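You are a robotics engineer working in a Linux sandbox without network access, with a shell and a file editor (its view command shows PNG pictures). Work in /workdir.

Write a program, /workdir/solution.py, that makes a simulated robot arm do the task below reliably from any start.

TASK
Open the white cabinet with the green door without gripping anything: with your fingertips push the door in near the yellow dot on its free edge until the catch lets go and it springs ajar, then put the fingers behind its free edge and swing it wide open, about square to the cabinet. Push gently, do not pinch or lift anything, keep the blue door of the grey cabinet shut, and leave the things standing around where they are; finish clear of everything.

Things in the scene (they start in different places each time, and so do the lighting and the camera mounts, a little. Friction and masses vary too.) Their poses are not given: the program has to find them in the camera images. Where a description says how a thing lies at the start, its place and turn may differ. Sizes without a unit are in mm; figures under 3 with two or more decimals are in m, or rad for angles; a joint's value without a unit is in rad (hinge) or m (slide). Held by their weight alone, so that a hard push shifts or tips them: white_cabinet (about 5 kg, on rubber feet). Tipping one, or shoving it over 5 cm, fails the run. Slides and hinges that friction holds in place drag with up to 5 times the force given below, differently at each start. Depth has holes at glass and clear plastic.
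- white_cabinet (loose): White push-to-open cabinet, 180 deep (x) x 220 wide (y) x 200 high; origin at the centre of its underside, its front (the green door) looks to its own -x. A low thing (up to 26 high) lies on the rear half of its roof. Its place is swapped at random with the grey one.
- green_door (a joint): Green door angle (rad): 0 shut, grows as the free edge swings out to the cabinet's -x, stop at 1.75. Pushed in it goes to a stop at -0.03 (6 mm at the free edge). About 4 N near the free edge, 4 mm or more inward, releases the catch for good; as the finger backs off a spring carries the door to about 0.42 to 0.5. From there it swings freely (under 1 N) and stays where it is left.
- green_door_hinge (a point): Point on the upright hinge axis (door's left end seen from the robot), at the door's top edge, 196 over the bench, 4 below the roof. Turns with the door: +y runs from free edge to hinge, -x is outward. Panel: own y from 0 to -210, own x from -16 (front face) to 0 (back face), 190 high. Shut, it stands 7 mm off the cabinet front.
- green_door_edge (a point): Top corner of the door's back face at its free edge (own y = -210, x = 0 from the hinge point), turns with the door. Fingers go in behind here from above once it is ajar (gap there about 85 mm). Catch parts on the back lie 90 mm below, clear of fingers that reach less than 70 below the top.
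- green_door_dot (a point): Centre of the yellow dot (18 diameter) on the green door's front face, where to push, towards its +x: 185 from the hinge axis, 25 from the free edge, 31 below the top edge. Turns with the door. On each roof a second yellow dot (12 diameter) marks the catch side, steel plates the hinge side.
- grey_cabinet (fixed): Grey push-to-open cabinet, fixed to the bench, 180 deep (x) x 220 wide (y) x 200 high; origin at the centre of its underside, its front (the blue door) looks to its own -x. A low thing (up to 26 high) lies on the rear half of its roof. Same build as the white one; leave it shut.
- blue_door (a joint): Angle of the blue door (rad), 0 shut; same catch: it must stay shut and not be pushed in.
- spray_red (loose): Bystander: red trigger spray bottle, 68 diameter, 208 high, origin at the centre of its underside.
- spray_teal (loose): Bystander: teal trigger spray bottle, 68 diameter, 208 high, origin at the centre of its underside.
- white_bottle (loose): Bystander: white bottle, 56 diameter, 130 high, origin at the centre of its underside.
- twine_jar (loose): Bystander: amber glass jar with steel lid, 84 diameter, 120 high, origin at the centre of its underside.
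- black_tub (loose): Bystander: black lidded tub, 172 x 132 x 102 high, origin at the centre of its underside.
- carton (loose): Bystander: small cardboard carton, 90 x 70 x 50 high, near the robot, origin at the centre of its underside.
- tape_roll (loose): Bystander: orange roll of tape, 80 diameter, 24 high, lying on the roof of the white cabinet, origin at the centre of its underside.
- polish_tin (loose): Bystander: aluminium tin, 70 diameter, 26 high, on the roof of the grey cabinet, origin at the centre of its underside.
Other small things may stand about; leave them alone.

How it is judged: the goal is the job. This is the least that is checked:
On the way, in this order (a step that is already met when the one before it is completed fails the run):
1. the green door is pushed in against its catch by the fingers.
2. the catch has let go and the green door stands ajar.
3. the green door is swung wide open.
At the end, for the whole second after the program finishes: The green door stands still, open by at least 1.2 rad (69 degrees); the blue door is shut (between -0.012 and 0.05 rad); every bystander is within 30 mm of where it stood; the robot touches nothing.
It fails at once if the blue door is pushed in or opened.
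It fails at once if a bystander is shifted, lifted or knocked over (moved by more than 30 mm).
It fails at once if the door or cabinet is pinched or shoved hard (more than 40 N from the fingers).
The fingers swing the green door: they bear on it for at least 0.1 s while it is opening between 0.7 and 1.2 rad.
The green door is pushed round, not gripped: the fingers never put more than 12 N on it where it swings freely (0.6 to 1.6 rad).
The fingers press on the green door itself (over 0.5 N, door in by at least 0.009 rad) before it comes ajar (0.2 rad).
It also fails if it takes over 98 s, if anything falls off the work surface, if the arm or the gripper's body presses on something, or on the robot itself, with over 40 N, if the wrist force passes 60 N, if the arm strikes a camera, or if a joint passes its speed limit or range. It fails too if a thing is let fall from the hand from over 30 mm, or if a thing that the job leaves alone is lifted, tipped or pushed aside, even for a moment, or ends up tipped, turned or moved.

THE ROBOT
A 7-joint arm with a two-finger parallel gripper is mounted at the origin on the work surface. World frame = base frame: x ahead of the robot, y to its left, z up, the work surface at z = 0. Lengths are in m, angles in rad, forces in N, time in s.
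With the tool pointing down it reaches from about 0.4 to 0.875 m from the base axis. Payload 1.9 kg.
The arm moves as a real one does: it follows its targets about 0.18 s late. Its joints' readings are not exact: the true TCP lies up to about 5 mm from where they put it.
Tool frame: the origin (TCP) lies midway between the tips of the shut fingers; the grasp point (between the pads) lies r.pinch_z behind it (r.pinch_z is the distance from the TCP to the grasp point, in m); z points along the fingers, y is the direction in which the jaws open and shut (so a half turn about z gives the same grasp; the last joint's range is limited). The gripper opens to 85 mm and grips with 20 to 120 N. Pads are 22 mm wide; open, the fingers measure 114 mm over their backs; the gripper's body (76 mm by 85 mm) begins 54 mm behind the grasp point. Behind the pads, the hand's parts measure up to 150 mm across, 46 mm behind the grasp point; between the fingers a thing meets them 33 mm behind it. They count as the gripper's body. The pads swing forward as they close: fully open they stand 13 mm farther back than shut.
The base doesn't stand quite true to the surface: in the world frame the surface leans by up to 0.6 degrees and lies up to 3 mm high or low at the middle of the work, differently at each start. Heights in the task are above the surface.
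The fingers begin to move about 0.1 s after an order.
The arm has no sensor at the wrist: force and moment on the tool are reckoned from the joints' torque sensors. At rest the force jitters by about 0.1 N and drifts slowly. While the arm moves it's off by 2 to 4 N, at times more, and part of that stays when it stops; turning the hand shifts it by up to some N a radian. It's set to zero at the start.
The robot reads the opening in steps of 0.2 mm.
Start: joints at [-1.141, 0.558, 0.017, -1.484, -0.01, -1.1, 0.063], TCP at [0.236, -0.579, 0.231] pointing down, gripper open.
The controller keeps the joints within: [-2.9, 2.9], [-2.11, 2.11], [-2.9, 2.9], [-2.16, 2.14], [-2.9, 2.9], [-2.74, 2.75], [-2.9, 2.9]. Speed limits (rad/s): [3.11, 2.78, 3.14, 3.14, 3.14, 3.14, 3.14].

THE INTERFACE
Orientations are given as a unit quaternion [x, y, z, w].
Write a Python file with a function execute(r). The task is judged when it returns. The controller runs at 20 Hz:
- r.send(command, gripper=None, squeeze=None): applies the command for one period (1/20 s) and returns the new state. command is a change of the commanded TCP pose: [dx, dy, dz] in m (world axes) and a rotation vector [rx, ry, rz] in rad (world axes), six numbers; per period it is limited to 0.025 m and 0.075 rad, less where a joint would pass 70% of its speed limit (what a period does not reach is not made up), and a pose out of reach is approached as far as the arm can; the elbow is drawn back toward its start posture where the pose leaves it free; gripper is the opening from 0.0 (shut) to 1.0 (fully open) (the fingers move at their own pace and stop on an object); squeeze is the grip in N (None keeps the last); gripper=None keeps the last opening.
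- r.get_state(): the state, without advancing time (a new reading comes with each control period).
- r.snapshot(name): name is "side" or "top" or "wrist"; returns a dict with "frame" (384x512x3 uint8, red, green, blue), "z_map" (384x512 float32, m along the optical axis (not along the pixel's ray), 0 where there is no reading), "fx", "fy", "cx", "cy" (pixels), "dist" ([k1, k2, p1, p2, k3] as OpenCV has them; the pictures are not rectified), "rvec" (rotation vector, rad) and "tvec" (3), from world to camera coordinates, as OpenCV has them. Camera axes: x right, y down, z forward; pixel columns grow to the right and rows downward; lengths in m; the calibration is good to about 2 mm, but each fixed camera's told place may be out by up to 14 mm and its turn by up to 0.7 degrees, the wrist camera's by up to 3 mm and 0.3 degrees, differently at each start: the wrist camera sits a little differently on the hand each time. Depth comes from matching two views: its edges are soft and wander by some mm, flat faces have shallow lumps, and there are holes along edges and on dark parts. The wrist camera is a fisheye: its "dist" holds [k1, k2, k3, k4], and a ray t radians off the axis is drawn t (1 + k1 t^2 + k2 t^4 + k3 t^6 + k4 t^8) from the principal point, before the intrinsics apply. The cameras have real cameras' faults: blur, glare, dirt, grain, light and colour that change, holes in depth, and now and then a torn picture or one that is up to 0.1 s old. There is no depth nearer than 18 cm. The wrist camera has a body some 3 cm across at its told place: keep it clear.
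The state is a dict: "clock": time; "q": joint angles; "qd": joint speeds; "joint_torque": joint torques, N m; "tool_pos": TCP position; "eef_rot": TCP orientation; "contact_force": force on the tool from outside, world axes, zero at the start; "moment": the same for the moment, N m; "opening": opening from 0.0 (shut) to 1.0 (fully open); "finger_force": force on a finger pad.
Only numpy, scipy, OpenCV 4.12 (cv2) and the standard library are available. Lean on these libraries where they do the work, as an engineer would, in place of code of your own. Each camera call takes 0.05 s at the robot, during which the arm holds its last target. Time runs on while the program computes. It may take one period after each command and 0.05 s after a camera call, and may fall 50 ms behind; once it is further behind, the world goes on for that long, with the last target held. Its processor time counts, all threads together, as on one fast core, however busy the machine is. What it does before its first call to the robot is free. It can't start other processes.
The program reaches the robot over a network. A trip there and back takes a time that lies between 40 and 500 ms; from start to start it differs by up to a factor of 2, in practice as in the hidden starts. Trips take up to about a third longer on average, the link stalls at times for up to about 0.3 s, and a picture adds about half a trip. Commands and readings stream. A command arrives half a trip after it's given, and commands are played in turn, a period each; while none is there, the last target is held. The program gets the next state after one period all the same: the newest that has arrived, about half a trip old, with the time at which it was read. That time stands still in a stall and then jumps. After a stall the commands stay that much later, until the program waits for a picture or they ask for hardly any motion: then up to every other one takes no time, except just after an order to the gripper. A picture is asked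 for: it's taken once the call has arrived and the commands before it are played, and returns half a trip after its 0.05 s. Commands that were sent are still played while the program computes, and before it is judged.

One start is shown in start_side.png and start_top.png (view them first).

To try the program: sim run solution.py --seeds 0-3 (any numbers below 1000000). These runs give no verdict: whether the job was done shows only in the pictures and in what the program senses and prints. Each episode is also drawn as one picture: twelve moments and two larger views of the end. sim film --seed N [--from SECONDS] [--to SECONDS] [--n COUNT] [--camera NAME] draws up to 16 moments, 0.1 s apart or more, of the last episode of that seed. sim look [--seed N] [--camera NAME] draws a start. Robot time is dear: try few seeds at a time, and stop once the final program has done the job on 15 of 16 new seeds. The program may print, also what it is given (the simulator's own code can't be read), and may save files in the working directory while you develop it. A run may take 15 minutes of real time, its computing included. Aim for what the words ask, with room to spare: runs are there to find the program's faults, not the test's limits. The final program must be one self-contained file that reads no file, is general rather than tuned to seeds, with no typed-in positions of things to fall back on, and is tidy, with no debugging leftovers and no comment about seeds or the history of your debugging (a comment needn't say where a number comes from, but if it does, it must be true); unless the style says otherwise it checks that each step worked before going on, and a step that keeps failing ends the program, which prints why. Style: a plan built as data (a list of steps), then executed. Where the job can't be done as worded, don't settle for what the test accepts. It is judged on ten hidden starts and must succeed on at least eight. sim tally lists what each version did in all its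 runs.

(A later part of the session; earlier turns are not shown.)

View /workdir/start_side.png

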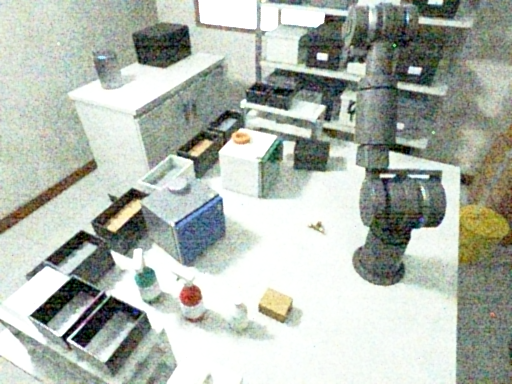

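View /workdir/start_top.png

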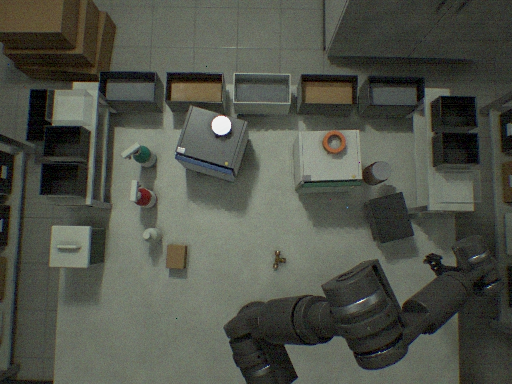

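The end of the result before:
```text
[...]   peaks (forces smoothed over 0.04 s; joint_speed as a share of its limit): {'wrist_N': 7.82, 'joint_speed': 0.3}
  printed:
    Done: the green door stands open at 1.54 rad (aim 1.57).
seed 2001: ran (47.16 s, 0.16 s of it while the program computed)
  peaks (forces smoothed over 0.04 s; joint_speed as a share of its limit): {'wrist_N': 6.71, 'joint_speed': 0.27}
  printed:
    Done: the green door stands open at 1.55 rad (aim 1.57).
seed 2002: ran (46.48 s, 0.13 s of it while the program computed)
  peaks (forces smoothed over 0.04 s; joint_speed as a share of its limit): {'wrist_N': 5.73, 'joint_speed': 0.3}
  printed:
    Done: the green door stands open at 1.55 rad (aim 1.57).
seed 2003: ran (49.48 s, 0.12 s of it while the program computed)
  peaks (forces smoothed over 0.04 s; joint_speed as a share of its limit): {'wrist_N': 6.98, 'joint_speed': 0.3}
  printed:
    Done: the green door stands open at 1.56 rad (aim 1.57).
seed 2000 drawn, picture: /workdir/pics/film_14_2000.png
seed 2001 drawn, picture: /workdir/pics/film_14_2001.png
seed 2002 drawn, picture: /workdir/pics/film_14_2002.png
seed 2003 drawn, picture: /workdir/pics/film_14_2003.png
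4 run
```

```bash
cd /workdir; cat > dev/cmp.py <<'E'
import sys,subprocess,cv2,numpy as np
out=[]
for s in sys.argv[1:]:
    p=subprocess.run(f'sim film --seed {s} --n 2 --camera top',shell=True,capture_output=True,text=True).stdout.split()[-1]
    im=cv2.imread(p); print(s,p,im.shape); out.append(im)
E
python3 dev/cmp.py 2000
```

```text
2000 /workdir/pics/part_2_2000.png (450, 1200, 3)
```

```bash
cd /workdir; cat >> dev/cmp.py <<'E'
rows=[]
for im in out:
    a,b=im[:,:600][70:350,100:520],im[:,600:][70:350,100:520]
    rows.append(np.hstack([b,np.clip(cv2.absdiff(a,b).astype(int)*3,0,255).astype('u1')]))
if len(rows)%2: rows.append(rows[0]*0)
cv2.imwrite('m.png',np.vstack([np.hstack(rows[i:i+2]) for i in range(0,len(rows),2)]))
E
python3 dev/cmp.py 2000 2001 2002 2003
```

View /workdir/m.png

```text
2000 /workdir/pics/part_3_2000.png (450, 1200, 3)
2001 /workdir/pics/part_4_2001.png (450, 1200, 3)
2002 /workdir/pics/part_5_2002.png (450, 1200, 3)
2003 /workdir/pics/part_6_2003.png (450, 1200, 3)
```

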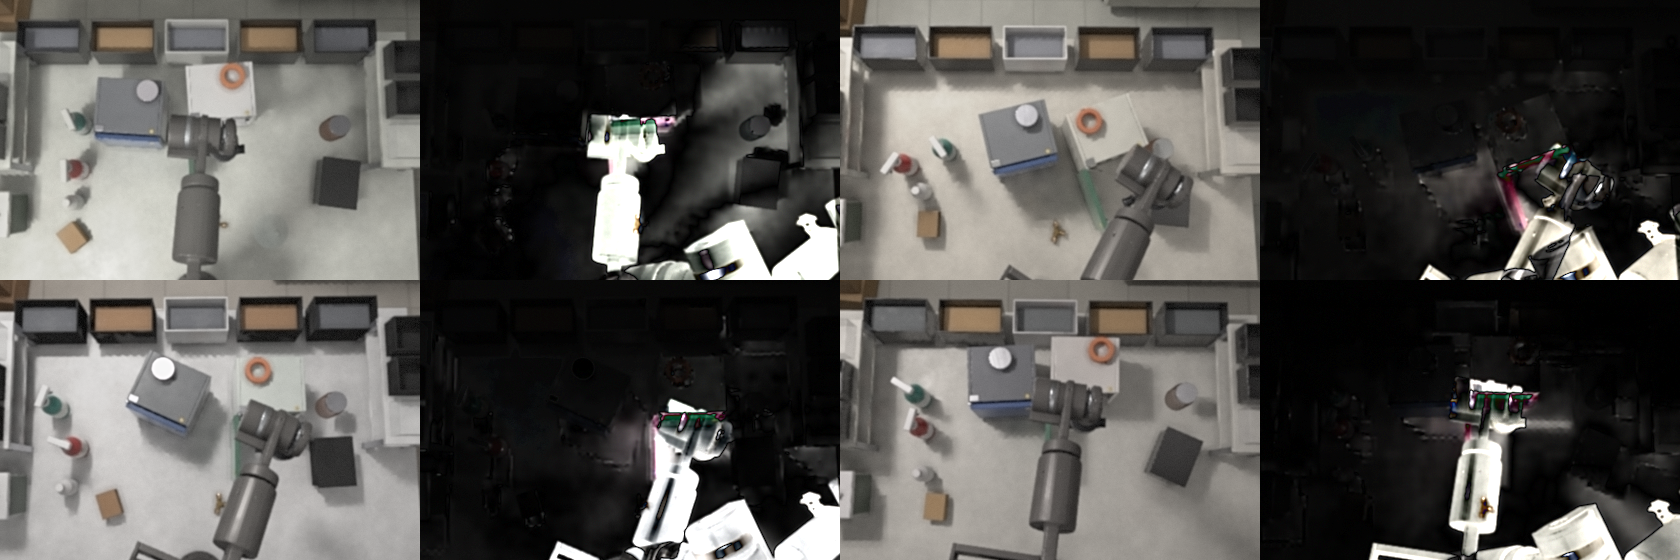

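```bash
cd /workdir; cat solution.py
```

```text
"""Open the push-to-open cabinet with the green door, using the shut fingertips only.

The top camera finds the cabinet and the wrist camera measures its door. The fingertips
press the yellow dot under force feedback, let the door spring ajar, dip in behind its
free edge and walk it round the hinge. PLAN, at the end, lists the steps and their checks.
"""
from collections import deque
from dataclasses import dataclass
from typing import Callable

import cv2
import numpy as np
from scipy.ndimage import uniform_filter1d
from scipy.spatial.transform import Rotation
from scipy.stats import theilslopes

# Cabinet and door (m).
ROOF_HEIGHT = 0.200
CABINET_WIDTH = 0.220
CABINET_DEPTH = 0.203            # with the shut door and the gap behind it
DOOR_HEIGHT = 0.196              # of its top edge over the bench
DOOR_WIDTH = 0.210
DOOR_THICKNESS = 0.016
DOOR_GAP = 0.007                 # between the shut door and the cabinet
DOT_RADIUS = 0.185               # from the hinge
DOT_DROP = 0.031                 # below the top edge

# Robot.
PERIOD = 0.05
SHOULDER = np.array([0.0, 0.0, 0.301])
HAND_LENGTH = 0.322              # wrist to TCP
MIN_WRIST_REACH = 0.470          # shoulder to wrist; any nearer and the elbow nears its limit
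PAD_HALF_WIDTH = 0.011           # shut fingertips, along tool x
PAD_HALF_DEPTH = 0.012           # shut fingertips, along tool y
CAMERA_AHEAD = 0.06              # TCP to the middle of the wrist camera's clear view

# Motion (m, rad, s, N).
TRAVEL_HEIGHT = 0.34
PRESS_LEAN = 0.26                # the fingertips lead, so that only they meet the door
PRESS_STANDOFF = 0.014
PRESS_RUN_IN = 0.003             # free travel in which the force reading takes on its offset
PRESS_SPEED = 0.0025
PRESS_STROKE = 0.0057            # from first touch: past the catch's release, about to the stop
PRESS_SEARCH = 0.013             # farthest the fingers go beyond where the door was seen
PRESS_LEAD = 0.0045              # the target stays this near the last reading, however late that is
TOUCH_FORCE = 2.0
PRESS_FORCE = 10.0               # more than the catch and a stiff hinge need
RELEASE_ANGLE = 0.6              # beyond where the spring leaves the door
HOOK_RADIUS = 0.175
HOOK_DROP = 0.024                # the pads alone reach below the top edge
HOOK_GAP = 0.014
MAX_HAND_TURN = 1.1              # keeps the last joint well inside its range
BUMP_FORCE = 12.0

SHUT_ANGLE = 0.04
AJAR_ANGLE = 0.18                # leaves room for the fingers behind the door
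SQUARE_ANGLE = np.pi / 2
LEAST_OPEN_ANGLE = 1.25
OPEN_TOLERANCE = 0.12
SWEEP_MARGIN = 0.005
TIME_LIMIT = 95.0


class StepFailed(Exception):
    """A step or its check did not work out; the message says why."""


def require(condition, why):
    if not condition:
        raise StepFailed(why)


def about_z(angle):
    return Rotation.from_euler("z", angle)


# ---------------------------------------------------------------- geometry

@dataclass
class Door:
    """The door's place. Its frame: origin at the top of the hinge, x into the back face,
    y from the free edge to the hinge, z up."""
    hinge: np.ndarray
    yaw: float

    def to_world(self, local, angle=0.0):
        return self.hinge + about_z(self.yaw - angle).apply(local)

    def to_local(self, points, angle=0.0):
        return (points - self.hinge) @ about_z(self.yaw - angle).as_matrix()


def hand_pose(position, yaw, lean=0.0):
    """Fingers down with tool x along yaw, tips leaning that way. Near the base the wrist
    is tilted outward as far as the elbow needs."""
    upright = about_z(yaw) * Rotation.from_euler("y", -lean) * Rotation.from_euler("x", np.pi)
    axis = np.array([-position[1], position[0], 0.0]) / np.hypot(*position[:2])
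    tilts = np.linspace(0.0, 0.6, 13)
    fingers = Rotation.from_rotvec(np.outer(tilts, axis)).apply(upright.apply([0.0, 0.0, 1.0]))
    reach = np.linalg.norm(position - HAND_LENGTH * fingers - SHOULDER, axis=1)
    return position, Rotation.from_rotvec(axis * np.interp(MIN_WRIST_REACH, reach, tilts)) * upright


def press_pose(door, gap, angle=0.0):
    """Fingertips `gap` in front of the yellow dot, with the door at `angle`."""
    tip = door.to_world([-DOOR_THICKNESS - PAD_HALF_WIDTH - gap, -DOT_RADIUS, -DOT_DROP], angle)
    return hand_pose(tip, door.yaw - angle / 2, PRESS_LEAN * (1 - angle / RELEASE_ANGLE))


def hook_pose(door, gap, angle):
    """Fingertips `gap` behind the door near its free edge, with the door at `angle`."""
    turn = min(angle, MAX_HAND_TURN)
    pad = PAD_HALF_WIDTH * np.cos(angle - turn) + PAD_HALF_DEPTH * np.sin(angle - turn)
    return hand_pose(door.to_world([pad + gap, -HOOK_RADIUS, -HOOK_DROP], angle), door.yaw - turn)


def look_pose(door, out, along):
    """Hand at travel height, the wrist camera's clear view centred on a spot `out` in front
    of the shut door and `along` it from the hinge."""
    tip = door.to_world([-out - CAMERA_AHEAD, -along, 0.0])
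    return hand_pose(np.array([tip[0], tip[1], TRAVEL_HEIGHT]), door.yaw)


def at_height(pose, height):
    return np.array([pose[0][0], pose[0][1], height]), pose[1]


# ---------------------------------------------------------------- vision

class View:
    """A picture with a world point (NaN where there is no depth) and a greenness per pixel."""

    def __init__(self, shot, fisheye):
        self.lens = cv2.fisheye if fisheye else cv2
        self.matrix = np.array([[shot["fx"], 0, shot["cx"]], [0, shot["fy"], shot["cy"]], [0, 0, 1]])
        self.dist, self.rvec, self.tvec = (np.asarray(shot[k], float) for k in ("dist", "rvec", "tvec"))
        depth = np.where(shot["z_map"] > 0, shot["z_map"], np.nan)
        pixels = np.indices(depth.shape, float)[::-1].reshape(2, -1).T.copy()
        rays = self.lens.undistortPoints(pixels[:, None], self.matrix, self.dist)
        rays = np.dstack([rays.reshape(*depth.shape, 2), np.ones_like(depth)])
        self.points = (rays * depth[..., None] - self.tvec) @ Rotation.from_rotvec(self.rvec).as_matrix()

        z = self.points[..., 2]
        bench = np.abs(z) < 0.04
        require(bench.sum() > 2000, "the picture shows too little of the bench")
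        self.bench_z = np.median(z[bench])
        colour = cv2.GaussianBlur(shot["frame"].astype(np.float32), (0, 0), 1.0)
        colour /= np.maximum(np.median(colour[bench], axis=0), 1.0)
        self.green = (2 * colour[..., 1] - colour[..., 0] - colour[..., 2]) / (colour.sum(axis=-1) + 0.1)

    def sample(self, points):
        """The height and the greenness seen in the direction of each world point."""
        pixels = self.lens.projectPoints(points[:, None], self.rvec, self.tvec, self.matrix, self.dist)[0]
        last = np.array(self.green.shape[::-1]) - 1
        u, v = np.clip(np.rint(pixels[:, 0]), 0, last).astype(int).T
        return self.points[v, u, 2], self.green[v, u]


def find_roofs(view):
    """Centre and yaw of the two patches within reach that best match a cabinet's roof."""
    cell, corner, shape = 0.005, np.array([0.2, -0.65]), (170, 260)
    points = view.points[np.isfinite(view.points[..., 2])]
    height = points[:, 2] - view.bench_z
    span = [(c, c + n * cell) for c, n in zip(corner, shape)]
    high, low = (np.histogram2d(*points[mask, :2].T, shape, span)[0] > 0
                 for mask in (np.abs(height - ROOF_HEIGHT - 0.01) < 0.035, height < 0.15))
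    evidence = np.where(high, 1.0, np.where(low, -1.0, -0.3)).astype(np.float32)

    grid = (np.indices((71, 71)) - 35) * cell
    yaws = np.radians(np.arange(-44, 45, 2))
    scores = []
    for yaw in yaws:
        x, y = np.abs(np.tensordot(about_z(-yaw).as_matrix()[:2, :2], grid, 1))
        outside = np.maximum(x - CABINET_DEPTH / 2, y - CABINET_WIDTH / 2)
        roof, rim = outside < 0, (outside >= 0) & (outside < 0.02)
        template = (0.6 * roof / roof.sum() - 0.4 * rim / rim.sum()).astype(np.float32)
        scores.append(cv2.filter2D(evidence, -1, template, borderType=cv2.BORDER_CONSTANT))
    best, best_yaw = np.max(scores, axis=0), yaws[np.argmax(scores, axis=0)]

    centres = corner + (np.moveaxis(np.indices(shape), 0, -1) + 0.5) * cell
    best[np.abs(centres[..., 1]) > 0.5] = -1
    roofs = []
    for _ in range(2):
        peak = np.unravel_index(best.argmax(), shape)
        if best[peak] > 0.3:
            roofs.append((centres[peak], best_yaw[peak]))
        best[np.linalg.norm(centres - centres[peak], axis=-1) < 0.18] = -1
    return roofs


def find_green_door(view):
    """Rough place of the greenest cabinet front in the top camera's view."""
    found = []
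    for centre, yaw in find_roofs(view):
        offset = [DOOR_THICKNESS - CABINET_DEPTH / 2, DOOR_WIDTH / 2, DOOR_HEIGHT]
        door = Door(np.append(centre, view.bench_z) + about_z(yaw).apply(offset), yaw)
        x, y, z = np.moveaxis(door.to_local(view.points), -1, 0)
        front = (x > -0.035) & (x < 0.005) & (y < -0.02) & (y > -0.19) & (z > -0.16) & (z < 0.03)
        if front.sum() > 30:
            found.append((view.green[front].mean(), door))
    require(found, "no cabinet in the top camera's view")
    green, door = max(found, key=lambda item: item[0])
    require(green > 0.005, "no cabinet with a green door in the top camera's view")
    return door


def fit_shut_door(view, rough):
    """Exact place of the shut door, from its top edge in a wrist view."""
    x, y, z = rough.to_local(view.points).reshape(-1, 3).T
    near = (np.abs(x) < 0.07) & (np.abs(y + DOOR_WIDTH / 2) < 0.07) & (np.abs(z) < 0.025)
    require(near.sum() > 500, "the wrist camera does not see the cabinet")
    near &= z > np.median(z[near]) - 0.010
    x, y, z = x[near], y[near], z[near]
    slices = np.floor(y / 0.005)
    edge = np.array([(y[slices == s].mean(), np.percentile(x[slices == s], 1)) for s in np.unique(slices)])
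    slope, offset = theilslopes(edge[:, 1], edge[:, 0], method="joint")[:2]
    require(np.median(np.abs(edge[:, 1] - offset - slope * edge[:, 0])) < 0.0015,
            "the door's front edge does not look straight")
    strip = np.abs(x - offset - slope * y - DOOR_THICKNESS / 2) < 0.005
    require(strip.sum() > 200, "the door's top edge gives too little depth")
    door = Door(rough.to_world([offset + DOOR_THICKNESS, 0.0, np.median(z[strip])]),
                rough.yaw - np.arctan(slope))

    along = np.arange(-DOOR_WIDTH - 0.06, 0.06, 0.001)
    line = np.column_stack([np.full_like(along, -DOOR_THICKNESS / 2), along, np.zeros_like(along)])
    height, green = view.sample(door.to_world(line))
    door_green = np.median(green[np.abs(along + DOOR_WIDTH / 2) < 0.07])
    require(door_green > 0.04, "the door under the wrist camera is not green")
    level = np.nan_to_num(np.sign(0.008 - np.abs(height - door.hinge[2])))
    match = uniform_filter1d(level + np.clip(2 * green / door_green - 1, -1, 1),
                             round(DOOR_WIDTH / 0.001), mode="constant", cval=-2.0)
    require(match.max() > 1.0, "the door's ends are not clear in the picture")
    return Door(door.to_world([0.0, along[match.argmax()] + DOOR_WIDTH / 2, 0.0]), door.yaw)


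def polar(door, points):
    """Distance from the hinge, angle from the shut door and height over its top edge."""
    x, y, z = door.to_local(points).reshape(-1, 3).T
    return np.hypot(x, y), np.arctan2(-x, -y), z


def door_angle(view, door):
    """The angle at which the door's top edge is seen."""
    radius, angle, z = polar(door, view.points)
    top = (np.abs(z) < 0.008) & (radius > 0.08) & (radius < 0.2) & (angle > -0.02) & (angle < 2.0)
    radius = radius[top]
    angle = angle[top] - np.arcsin(DOOR_THICKNESS / 2 / radius)
    counts = np.histogram2d(angle, radius, [np.arange(-0.15, 2.0, 0.02), np.linspace(0.08, 0.2, 13)])[0]
    cover = uniform_filter1d((counts > 2).mean(axis=1), 3)
    require(cover.max() > 0.5, "the wrist camera does not see the door's top edge")
    return float(np.median(angle[np.abs(angle - (-0.14 + 0.02 * cover.argmax())) < 0.09]))


def free_angle(view, door, now):
    """How far the door can swing on from `now` before it comes near anything in view."""
    radius, angle, z = polar(door, view.points)
    swept = (radius > 0.06) & (radius < DOOR_WIDTH + SWEEP_MARGIN) & (angle > now + 0.4) & (angle < 2.0)
    require(swept.sum() > 500, "the wrist camera does not see the bench in front of the door")
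    in_way = swept & (z > np.percentile(z[swept], 30) + 0.012) & (z < 0.02)
    meets = np.sort(angle[in_way] - np.arcsin((DOOR_THICKNESS + SWEEP_MARGIN) / radius[in_way]))
    stray_points = 25
    return meets[stray_points] if len(meets) > stray_points else np.pi


# ---------------------------------------------------------------- motion

class Arm:
    """Streams smooth paths to the robot and keeps track of the commanded pose."""

    def __init__(self, robot):
        self.robot = robot
        self.state = robot.get_state()
        self.target = self.pose

    @property
    def pose(self):
        return np.array(self.state["tool_pos"]), Rotation.from_quat(self.state["eef_rot"])

    @property
    def force(self):
        return np.array(self.state["contact_force"])

    def command(self, pose):
        change = np.append(pose[0] - self.target[0], (pose[1] * self.target[1].inv()).as_rotvec())
        self.state = self.robot.send(change, gripper=0.0, squeeze=20.0)
        self.target = pose

    def settle(self):
        """Wait until the readings show the arm at rest, then take the target from them."""
        still = 0
        for waited in range(60):
            clock = self.state["clock"]
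            self.command(self.target)
            if self.state["clock"] > clock:
                still = still + 1 if np.abs(self.state["qd"]).max() < 0.012 else 0
            arrived = np.linalg.norm(self.pose[0] - self.target[0]) < 0.002
            if still >= 3 and (arrived or waited > 25):
                break
        self.target = self.pose

    def follow(self, path, duration, guarded=False):
        """Run along path(0..1), easing in and out. If guarded, back off from a bump; it is told
        from the force reading's drift by comparing with the last second or so."""
        forces, poses = deque([self.force], 25), deque([self.target], 25)
        for share in (1 - np.cos(np.linspace(0, np.pi, int(duration / PERIOD) + 2)[1:])) / 2:
            self.command(path(share))
            if guarded and np.linalg.norm(self.force - np.median(forces, axis=0)) > BUMP_FORCE:
                self.glide(poses[0], 0.08)
                raise StepFailed("the hand bumped into something")
            forces.append(self.force)
            poses.append(self.target)

    def press(self, direction, reach, stroke, force_limit):
        """Creep along `direction` for at most `reach`, and `stroke` on from the first touch."""
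        start, heading = self.target
        recent, free = deque(maxlen=3), deque([-self.force @ direction], 40)
        travel, touch = 0.0, None
        for _ in range(int(1.5 * reach / PRESS_SPEED / PERIOD)):
            reached = (self.pose[0] - start) @ direction
            recent.append(-self.force @ direction)
            push = np.median(recent) - np.median(free)
            if push < TOUCH_FORCE / 2 or reached < PRESS_RUN_IN:
                touch = None
            elif touch is None and push > TOUCH_FORCE:
                touch = reached
            if touch is None and reached > PRESS_RUN_IN / 4:
                free.append(recent[-1])
            end = reach if touch is None else min(reach, touch + stroke)
            if push > force_limit or travel >= end:
                break
            travel = min(travel + PRESS_SPEED * PERIOD, reached + PRESS_LEAD)
            self.command((start + travel * direction, heading))
        for _ in range(8):
            self.command(self.target)

    def glide(self, pose, speed=0.2, guarded=False):
        """Go straight to `pose` at a mean `speed`, without waiting for the arm."""
        start, heading = self.target
        shift, turn = pose[0] - start, (pose[1] * heading.inv()).as_rotvec()
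        duration = max(np.linalg.norm(shift) / speed, np.linalg.norm(turn) / 0.6, 0.3)
        self.follow(lambda s: (start + s * shift, Rotation.from_rotvec(s * turn) * heading), duration, guarded)

    def move(self, pose, speed=0.2, guarded=False):
        """Go straight to `pose` and make sure of having arrived."""
        for _ in range(3):
            self.glide(pose, speed, guarded)
            self.settle()
            position, heading = self.pose
            if np.linalg.norm(position - pose[0]) < 0.003 and (heading * pose[1].inv()).magnitude() < 0.03:
                return
        raise StepFailed(f"the arm cannot reach {np.round(pose[0], 3)}")

    def rise(self):
        if self.target[0][2] < TRAVEL_HEIGHT - 0.03:
            self.glide(at_height(self.target, TRAVEL_HEIGHT), 0.12)

    def view(self, camera):
        return View(self.robot.snapshot(camera), fisheye=camera == "wrist")


# ---------------------------------------------------------------- steps

@dataclass
class Job:
    """What the steps share."""
    arm: Arm
    door: Door = None
    angle: float = 0.0           # None: the door has been touched since it was last seen
    goal: float = SQUARE_ANGLE
    attempt: int = 0


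def find_cabinet(job):
    job.door = find_green_door(job.arm.view("top"))


def measure_door(job):
    arm, door = job.arm, job.door
    arm.rise()
    arm.move(look_pose(door, 0.02 + 0.015 * job.attempt, DOOR_WIDTH / 2))
    job.door = fit_shut_door(arm.view("wrist"), door)


def check_measurement(job):
    again = fit_shut_door(job.arm.view("wrist"), job.door)
    require(np.linalg.norm(again.hinge - job.door.hinge) < 0.005 and abs(again.yaw - job.door.yaw) < 0.02,
            "two looks at the door disagree")


def see_door(job):
    """If the door's angle is not known, lift the hand clear and look down on the door's sweep."""
    arm, door = job.arm, job.door
    if job.angle is not None:
        return
    arm.rise()
    for out, along in ((0.07, 0.08), (0.07, 0.08), (0.09, 0.04), (0.08, 0.12)):
        arm.move(look_pose(door, out, along))
        try:
            view = arm.view("wrist")
            angle = door_angle(view, door)
            if angle < LEAST_OPEN_ANGLE:
                job.goal = min(SQUARE_ANGLE, free_angle(view, door, angle))
            job.angle = angle
            return
        except StepFailed as why:
            print(f"looking at the door: {why}")
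    raise StepFailed("the door's angle cannot be seen")


def press_door(job):
    arm, door = job.arm, job.door
    see_door(job)
    if job.angle > SHUT_ANGLE:
        return
    job.angle = None
    ready = press_pose(door, PRESS_STANDOFF)
    arm.glide(at_height(ready, door.hinge[2] + 0.03), 0.1)
    arm.move(ready, 0.05, guarded=True)
    arm.press(about_z(door.yaw).apply([1.0, 0.0, 0.0]), PRESS_STANDOFF + PRESS_SEARCH,
              PRESS_STROKE + 0.0015 * job.attempt, PRESS_FORCE + 2.0 * job.attempt)
    arm.glide(ready, 0.03)
    arm.follow(lambda s: press_pose(door, PRESS_STANDOFF, s * RELEASE_ANGLE), 2.0)


def check_ajar(job):
    see_door(job)
    require(job.angle > AJAR_ANGLE, f"the door did not spring ajar (it stands at {job.angle:.2f} rad)")


def swing_door(job):
    arm, door = job.arm, job.door
    see_door(job)
    start, goal, job.angle = job.angle, job.goal, None
    require(goal > LEAST_OPEN_ANGLE, f"something stands in the door's way at {goal:.2f} rad")
    if start > goal - OPEN_TOLERANCE / 2:
        return
    room = (HOOK_RADIUS - PAD_HALF_DEPTH) * np.sin(start) + DOOR_GAP - 2 * PAD_HALF_WIDTH
    require(room > 0.01, "there is no room for the fingers behind the door")
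    behind = hook_pose(door, min(HOOK_GAP, room / 2), start)
    arm.move(at_height(behind, door.hinge[2] + 0.025), 0.1)
    arm.move(behind, 0.04, guarded=True)
    arm.glide(hook_pose(door, 0.0, start), 0.015, guarded=True)
    arm.follow(lambda s: hook_pose(door, 0.0, start + s * (goal - start)),
               1.0 + 4.5 * (goal - start), guarded=True)
    arm.move(hook_pose(door, HOOK_GAP, goal), 0.02)


def check_open(job):
    see_door(job)
    require(job.angle > max(job.goal - OPEN_TOLERANCE, LEAST_OPEN_ANGLE),
            f"the door stands at only {job.angle:.2f} rad")


def stand_clear(job):
    job.arm.rise()
    job.arm.settle()


def check_clear(job):
    require(job.arm.pose[0][2] > TRAVEL_HEIGHT - 0.04, "the hand is still low")


@dataclass(frozen=True)
class Step:
    name: str
    action: Callable
    check: Callable = None       # None: the action checks its own result
    tries: int = 3
    seconds: float = 5.0         # a try is begun only with this much time left


PLAN = [
    Step("find the cabinet with the green door", find_cabinet, tries=5),
    Step("measure its door from close by", measure_door, check_measurement, tries=4),
    Step("press the door in and let it spring ajar", press_door, check_ajar, seconds=25.0),
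    Step("swing the door wide open", swing_door, check_open, seconds=23.0),
    Step("stand clear", stand_clear, check_clear, seconds=0.0),
]


def run_step(job, step):
    """Try a step until its check passes; say whether it did."""
    for job.attempt in range(step.tries):
        if job.arm.state["clock"] + step.seconds > TIME_LIMIT:
            print(f"{step.name}: no time left")
            return False
        try:
            step.action(job)
            if step.check:
                step.check(job)
            return True
        except StepFailed as why:
            print(f"{step.name}: try {job.attempt + 1} failed: {why}")
    return False


def execute(r):
    job = Job(Arm(r))
    for step in PLAN:
        if not run_step(job, step):
            print(f"Giving up: could not {step.name}.")
            stand_clear(job)
            return
    print(f"Done: the green door stands open at {job.angle:.2f} rad (aim {job.goal:.2f}).")
```

```bash
cd /workdir; python3 - <<'E'
s=open('solution.py').read()
def rep(a,b):
    global s
    assert s.count(a)==1,a
    s=s.replace(a,b)
rep("SHUT_ANGLE = 0.04\n","# Door angles (rad), clearance of the swinging door (m) and time (s).\nSHUT_ANGLE = 0.06\n")
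rep("    for job.attempt in range(step.tries):\n","    for attempt in range(step.tries):\n        job.attempt = attempt\n")
rep("try {job.attempt + 1} failed","try {attempt + 1} failed")
rep("(170, 260)\n","(170, 260)    # a map of the bench ahead of the robot\n")
rep("    along = np.arange(-DOOR_WIDTH - 0.06","    # The ends: slide a door's width along the edge to where it is both level and green.\n    along = np.arange(-DOOR_WIDTH - 0.06")
rep("    x, y, z = rough.to_local(view.points).reshape(-1, 3).T\n","    # The front face: a line through the foremost points at roof height.\n    x, y, z = rough.to_local(view.points).reshape(-1, 3).T\n")
open('solution.py','w').write(s)
inj='''
_press=Arm.press; _n=[0]
def _p(self,d,reach,stroke,f):
    _n[0]+=1; _press(self,d,reach,0.0 if _n[0]==1 else stroke,f)
Arm.press=_p
_fol=Arm.follow; _m=[0]
def _f(self,path,duration,guarded=False):
    if guarded and duration>4 and not _m[0]:
        _m[0]=1; cnt=[0]; real=Arm.force
        def fake(a):
            cnt[0]+=1; return real.fget(a)+(20 if cnt[0]>130 else 0)
        Arm.force=property(fake)
        try: return _fol(self,path,duration,guarded)
        finally: Arm.force=real
    return _fol(self,path,duration,guarded)
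Arm.follow=_f
'''
open('dev/inject.py','w').write(s+inj+open('dev/wrap.txt').read())
E
mv dev/r_*.pkl dev/old; sim run dev/inject.py --seeds 134
python3 - <<'E'
import pickle,glob,sys
from solution import *
f=[f for f in glob.glob('dev/old/r_*936835.pkl')][0]
d=pickle.load(open(f,'rb')); v=View(d['shots'][-2],True)
for sh in (0,.01,.015,.03):
    D=Door(d['hinge'],d['yaw']); D=Door(D.to_world([-sh,0,0]),D.yaw); print('hinge moved toward carton by',sh,'free',round(free_angle(v,D,.43),2))
E
```

```text
seed 134: ran (78.43 s, 0.16 s of it while the program computed)
  peaks (forces smoothed over 0.04 s; joint_speed as a share of its limit): {'wrist_N': 11.04, 'joint_speed': 0.29}
  printed:
       find the cab 0.0 (array([ 0.5427, -0.0049,  0.1831]), np.float64(0.489)) 0.0 1.571
       measure its  7.2 (array([0.5524, 0.0195, 0.1942]), np.float64(0.467)) 0.0 1.571
    press the door in and let it spring ajar: try 1 failed: the door did not spring ajar (it stands at 0.02 rad)
       press the do 40.2 (array([0.5524, 0.0195, 0.1942]), np.float64(0.467)) 0.436 1.571
    swing the door wide open: try 1 failed: the hand bumped into something
       swing the do 76.3 (array([0.5524, 0.0195, 0.1942]), np.float64(0.467)) 1.555 1.571
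       stand clear 76.9 (array([0.5524, 0.0195, 0.1942]), np.float64(0.467)) 1.555 1.571
    Done: the green door stands open at 1.55 rad (aim 1.57).
    qmin [-1.15  0.15 -0.21 -2.05 -0.08 -1.34 -0.94] qmax [ 0.01  0.59  0.32 -1.32  0.25 -0.7   0.48]
seed 134 drawn, picture: /workdir/pics/film_15_134.png
1 run
hinge moved toward carton by 0 free 3.14
hinge moved toward carton by 0.01 free 1.51
hinge moved toward carton by 0.015 free 1.44
hinge moved toward carton by 0.03 free 1.42
```

```bash
cd /workdir; md5sum solution.py; sim run solution.py --seeds 3000-3003 | grep -v drawn; sim run solution.py --seeds 3004-3007 | grep -v drawn; python3 dev/cmp.py $(seq 3000 3007) >/dev/null
```

View /workdir/m.png

```text
ba3979f5f0c30d6ee54708c0d2c38499  solution.py
seed 3000: ran (49.51 s, 0.14 s of it while the program computed)
  peaks (forces smoothed over 0.04 s; joint_speed as a share of its limit): {'wrist_N': 8.63, 'joint_speed': 0.31}
  printed:
    Done: the green door stands open at 1.54 rad (aim 1.57).
seed 3001: ran (47.3 s, 0.13 s of it while the program computed)
  peaks (forces smoothed over 0.04 s; joint_speed as a share of its limit): {'wrist_N': 8.33, 'joint_speed': 0.31}
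  printed:
    Done: the green door stands open at 1.53 rad (aim 1.57).
seed 3002: ran (46.97 s, 0.12 s of it while the program computed)
  peaks (forces smoothed over 0.04 s; joint_speed as a share of its limit): {'wrist_N': 6.2, 'joint_speed': 0.31}
  printed:
    Done: the green door stands open at 1.54 rad (aim 1.57).
seed 3003: ran (54.22 s, 0.12 s of it while the program computed)
  peaks (forces smoothed over 0.04 s; joint_speed as a share of its limit): {'wrist_N': 6.11, 'joint_speed': 0.3}
  printed:
    Done: the green door stands open at 1.56 rad (aim 1.57).
4 run
seed 3004: ran (54.09 s, 0.15 s of it while the program computed)
  peaks (forces smoothed over 0.04 s; joint_speed as a share of its limit): {'wrist_N': 6.55, 'joint_speed': 0.3}
  printed:
    Done: the green door stands open at 1.55 rad (aim 1.57).
seed 3005: ran (47.11 s, 0.14 s of it while the program computed)
  peaks (forces smoothed over 0.04 s; joint_speed as a share of its limit): {'wrist_N': 5.27, 'joint_speed': 0.29}
  printed:
    Done: the green door stands open at 1.53 rad (aim 1.57).
seed 3006: ran (52.03 s, 0.1 s of it while the program computed)
  peaks (forces smoothed over 0.04 s; joint_speed as a share of its limit): {'wrist_N': 7.06, 'joint_speed': 0.31}
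  printed:
    Done: the green door stands open at 1.56 rad (aim 1.57).
seed 3007: ran (46.43 s, 0.17 s of it while the program computed)
  peaks (forces smoothed over 0.04 s; joint_speed as a share of its limit): {'wrist_N': 6.36, 'joint_speed': 0.31}
  printed:
    Done: the green door stands open at 1.55 rad (aim 1.57).
4 run
```

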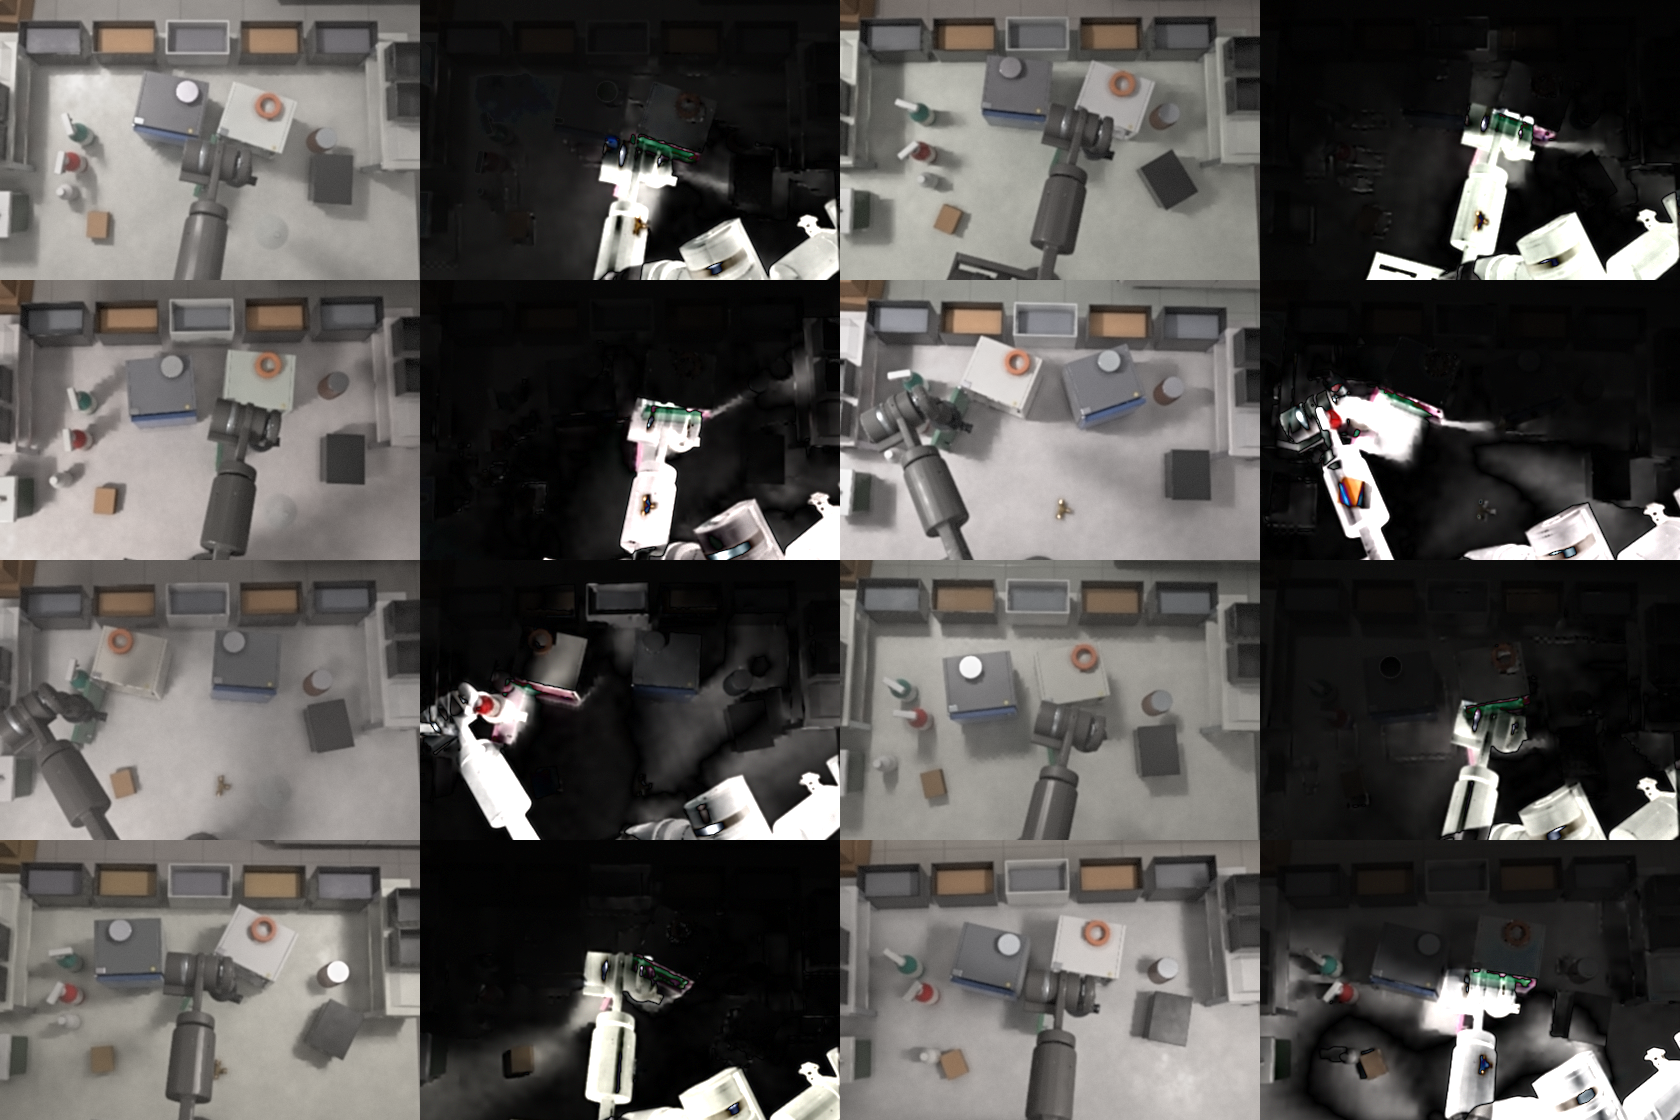

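```bash
cd /workdir; sim run solution.py --seeds 3008-3011 | grep -v drawn; sim run solution.py --seeds 3012-3015 | grep -v drawn; python3 dev/cmp.py $(seq 3008 3015) >/dev/null; cp m.png m0.png
sed -e 's/--camera top/--camera side/' -e 's/\[70:350,100:520\]/[130:410,140:460]/g' dev/cmp.py > dev/cmps.py; python3 dev/cmps.py $(seq 3000 3015) >/dev/null; python3 -c "
import cv2,numpy as np
a=cv2.imread('m.png'); h=a.shape[0]//2; cv2.imwrite('m1.png',a[:h]); cv2.imwrite('m2.png',a[h:])"
```

View /workdir/m0.png

View /workdir/m1.png

View /workdir/m2.png

```text
seed 3008: ran (53.49 s, 0.11 s of it while the program computed)
  peaks (forces smoothed over 0.04 s; joint_speed as a share of its limit): {'wrist_N': 5.74, 'joint_speed': 0.3}
  printed:
    Done: the green door stands open at 1.54 rad (aim 1.57).
seed 3009: ran (55.78 s, 0.14 s of it while the program computed)
  peaks (forces smoothed over 0.04 s; joint_speed as a share of its limit): {'wrist_N': 10.38, 'joint_speed': 0.3}
  printed:
    Done: the green door stands open at 1.56 rad (aim 1.57).
seed 3010: ran (47.16 s, 0.15 s of it while the program computed)
  peaks (forces smoothed over 0.04 s; joint_speed as a share of its limit): {'wrist_N': 6.35, 'joint_speed': 0.3}
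  printed:
    Done: the green door stands open at 1.55 rad (aim 1.57).
seed 3011: ran (54.19 s, 0.15 s of it while the program computed)
  peaks (forces smoothed over 0.04 s; joint_speed as a share of its limit): {'wrist_N': 11.09, 'joint_speed': 0.31}
  printed:
    Done: the green door stands open at 1.56 rad (aim 1.57).
4 run
seed 3012: ran (45.64 s, 0.15 s of it while the program computed)
  peaks (forces smoothed over 0.04 s; joint_speed as a share of its limit): {'wrist_N': 5.11, 'joint_speed': 0.29}
  printed:
    Done: the green door stands open at 1.54 rad (aim 1.57).
seed 3013: ran (51.19 s, 0.13 s of it while the program computed)
  peaks (forces smoothed over 0.04 s; joint_speed as a share of its limit): {'wrist_N': 11.52, 'joint_speed': 0.32}
  printed:
    Done: the green door stands open at 1.56 rad (aim 1.57).
seed 3014: ran (46.74 s, 0.17 s of it while the program computed)
  peaks (forces smoothed over 0.04 s; joint_speed as a share of its limit): {'wrist_N': 6.35, 'joint_speed': 0.29}
  printed:
    Done: the green door stands open at 1.55 rad (aim 1.57).
seed 3015: ran (50.02 s, 0.13 s of it while the program computed)
  peaks (forces smoothed over 0.04 s; joint_speed as a share of its limit): {'wrist_N': 6.91, 'joint_speed': 0.31}
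  printed:
    Done: the green door stands open at 1.55 rad (aim 1.57).
4 run
```

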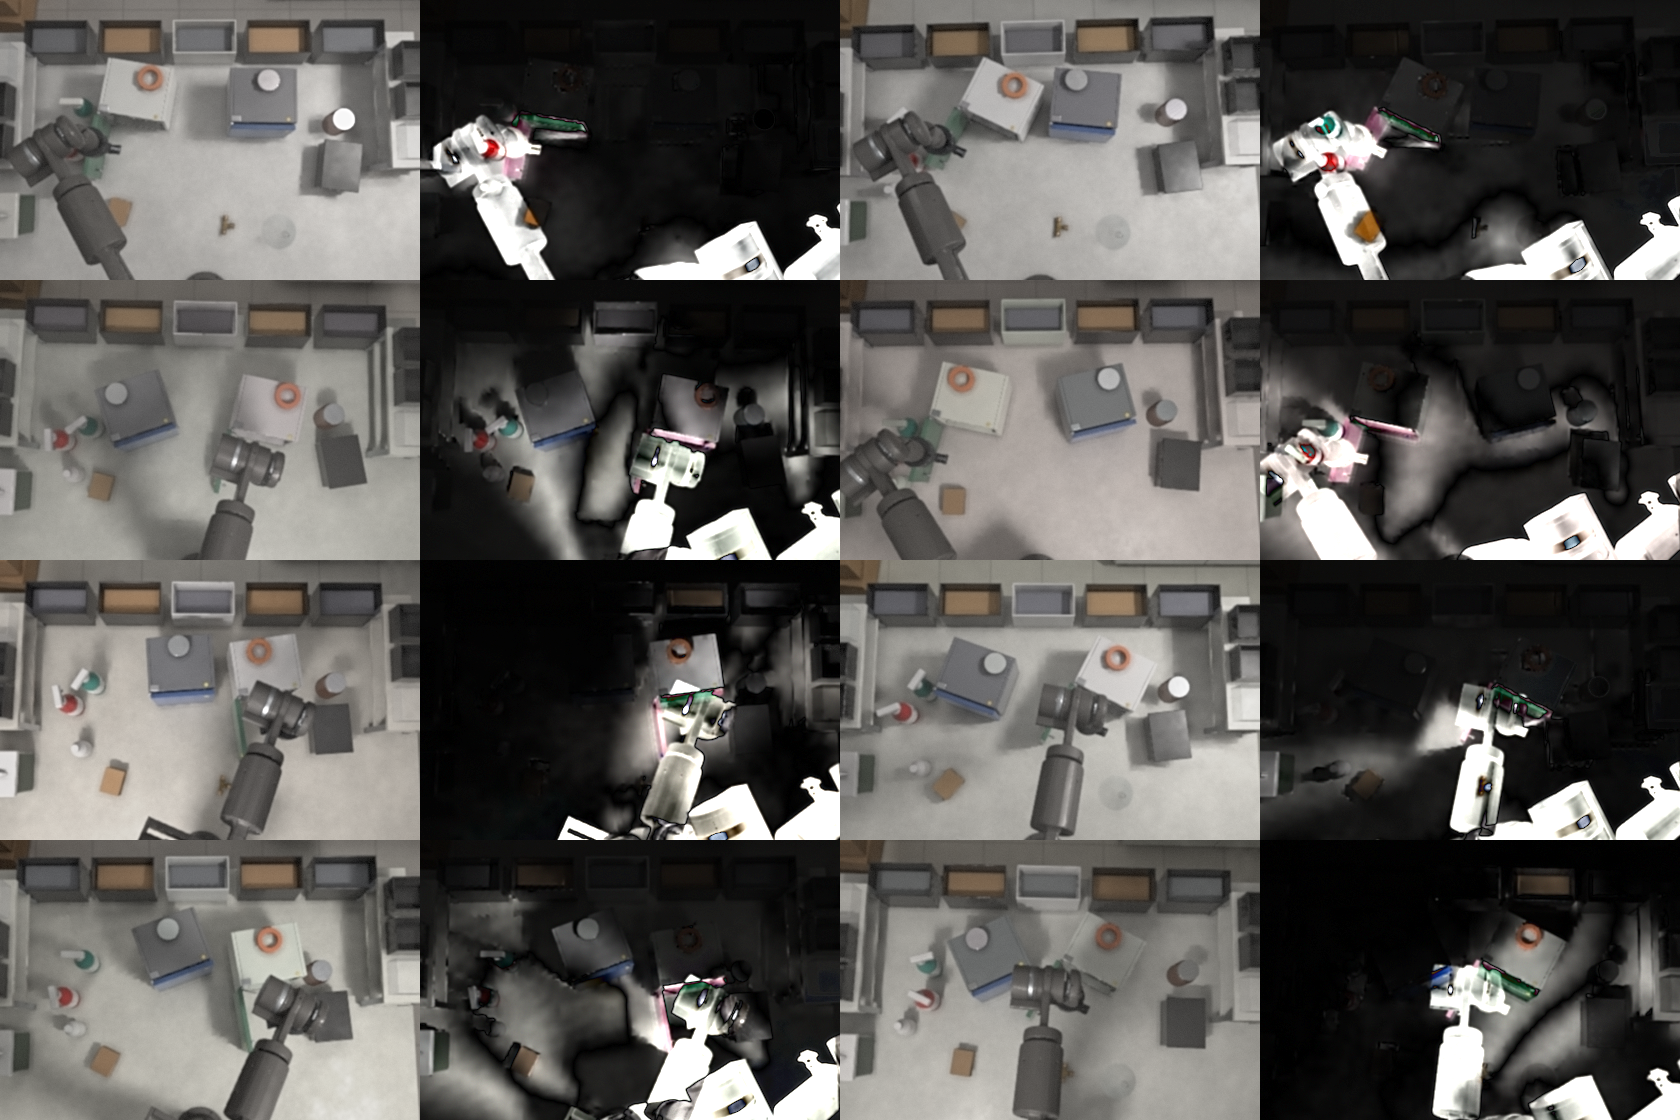

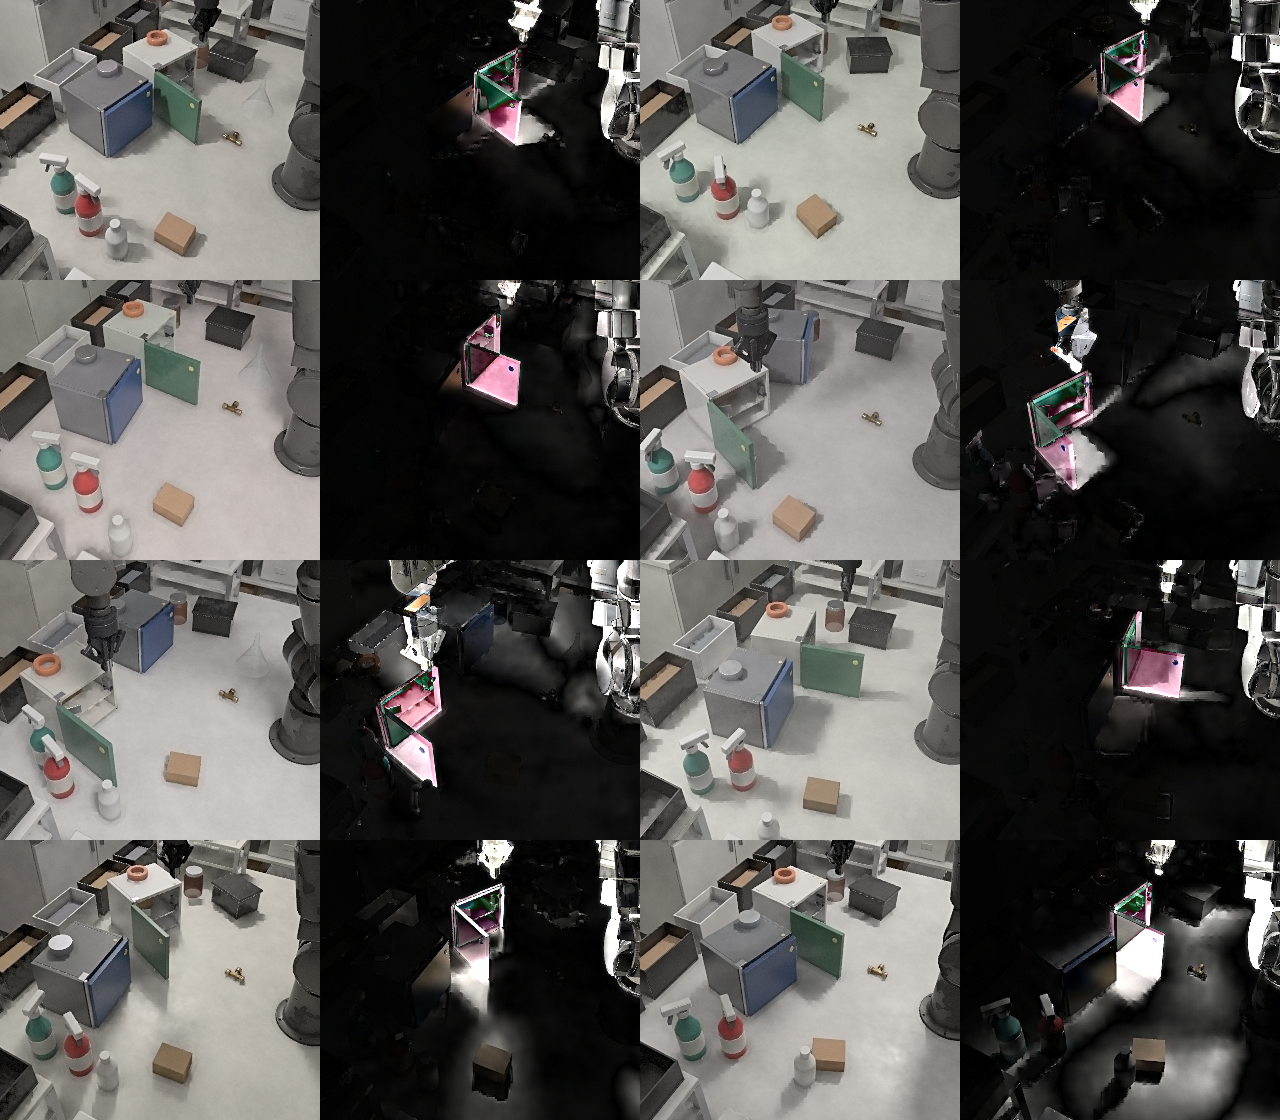

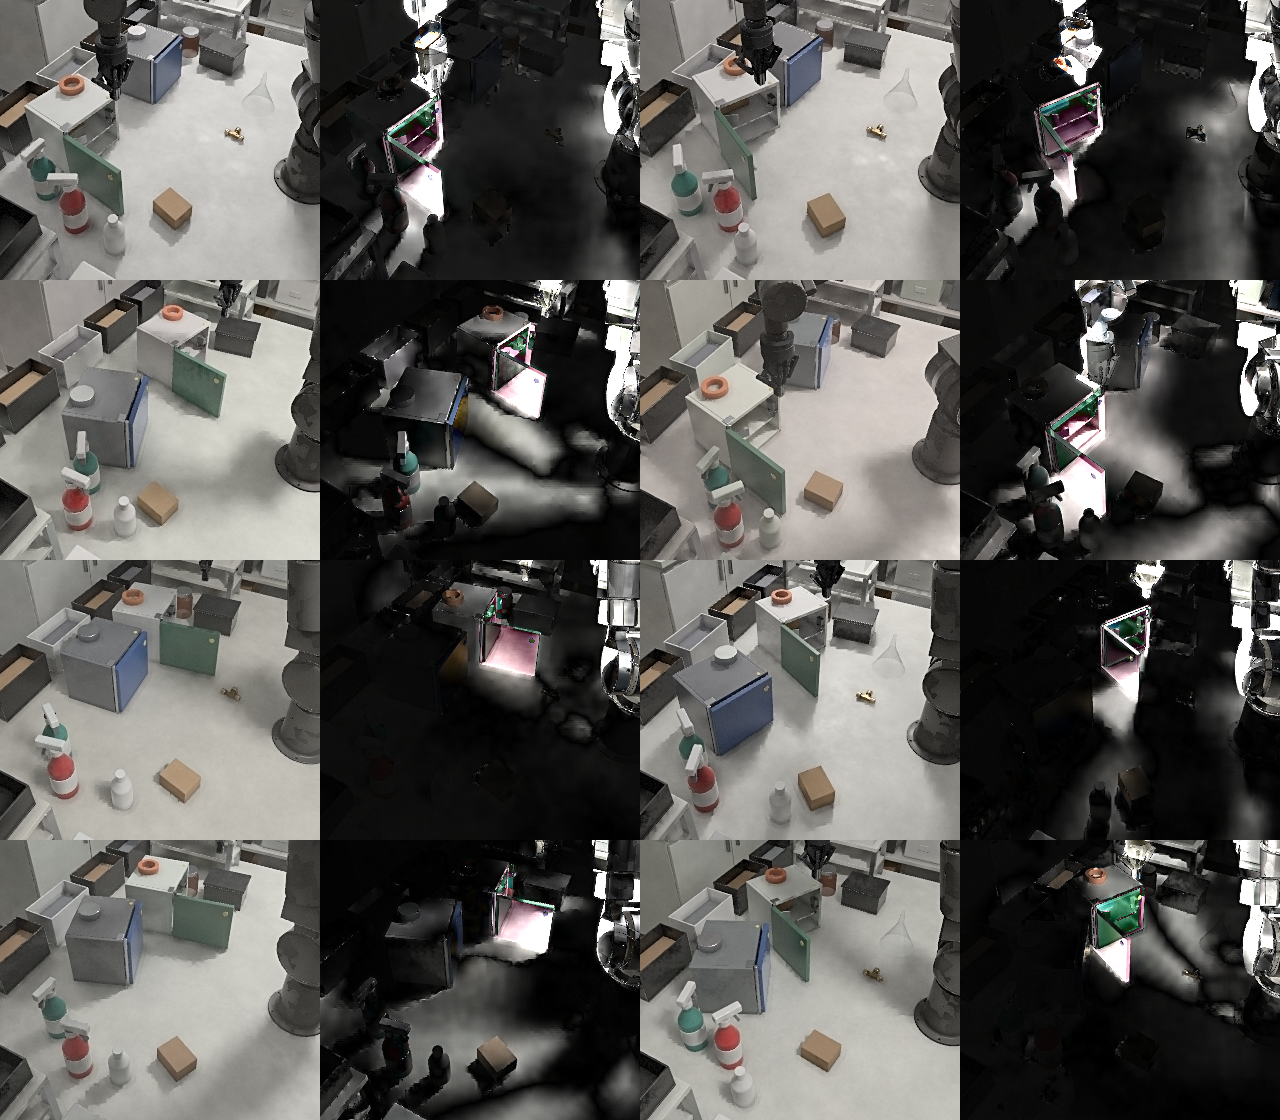

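```bash
cd /workdir; sim tally; md5sum solution.py; grep -n -i -E "seed|open\(|pickle" solution.py
```

```text
version 1, dev/probe0.py: 2 runs, on seeds 0-1; peak wrist force 0 N, highest fall 0 mm, largest shift of a thing to be left alone 0 mm
version 2, dev/probe1.py: 2 runs, on seeds 0-1; peak wrist force 1 N, highest fall 0 mm, largest shift of a thing to be left alone 0 mm
version 3, dev/logged.py: 2 runs, on seeds 0-1; peak wrist force 12 N, highest fall 0 mm, largest shift of a thing to be left alone 0 mm
version 4, dev/logged.py: 4 runs, on seeds 115,120,131,134; peak wrist force 9 N, highest fall 0 mm, largest shift of a thing to be left alone 0 mm
version 5, solution.py: 4 runs, on seeds 2000-2003; peak wrist force 8 N, highest fall 0 mm, largest shift of a thing to be left alone 0 mm
version 6, dev/inject.py: 1 runs, on seeds 134; peak wrist force 11 N, highest fall 0 mm, largest shift of a thing to be left alone 0 mm
version 7, solution.py as it stands: 16 runs, on seeds 3000-3015; peak wrist force 12 N, highest fall 0 mm, largest shift of a thing to be left alone 0 mm
ba3979f5f0c30d6ee54708c0d2c38499  solution.py
451:def check_open(job):
```

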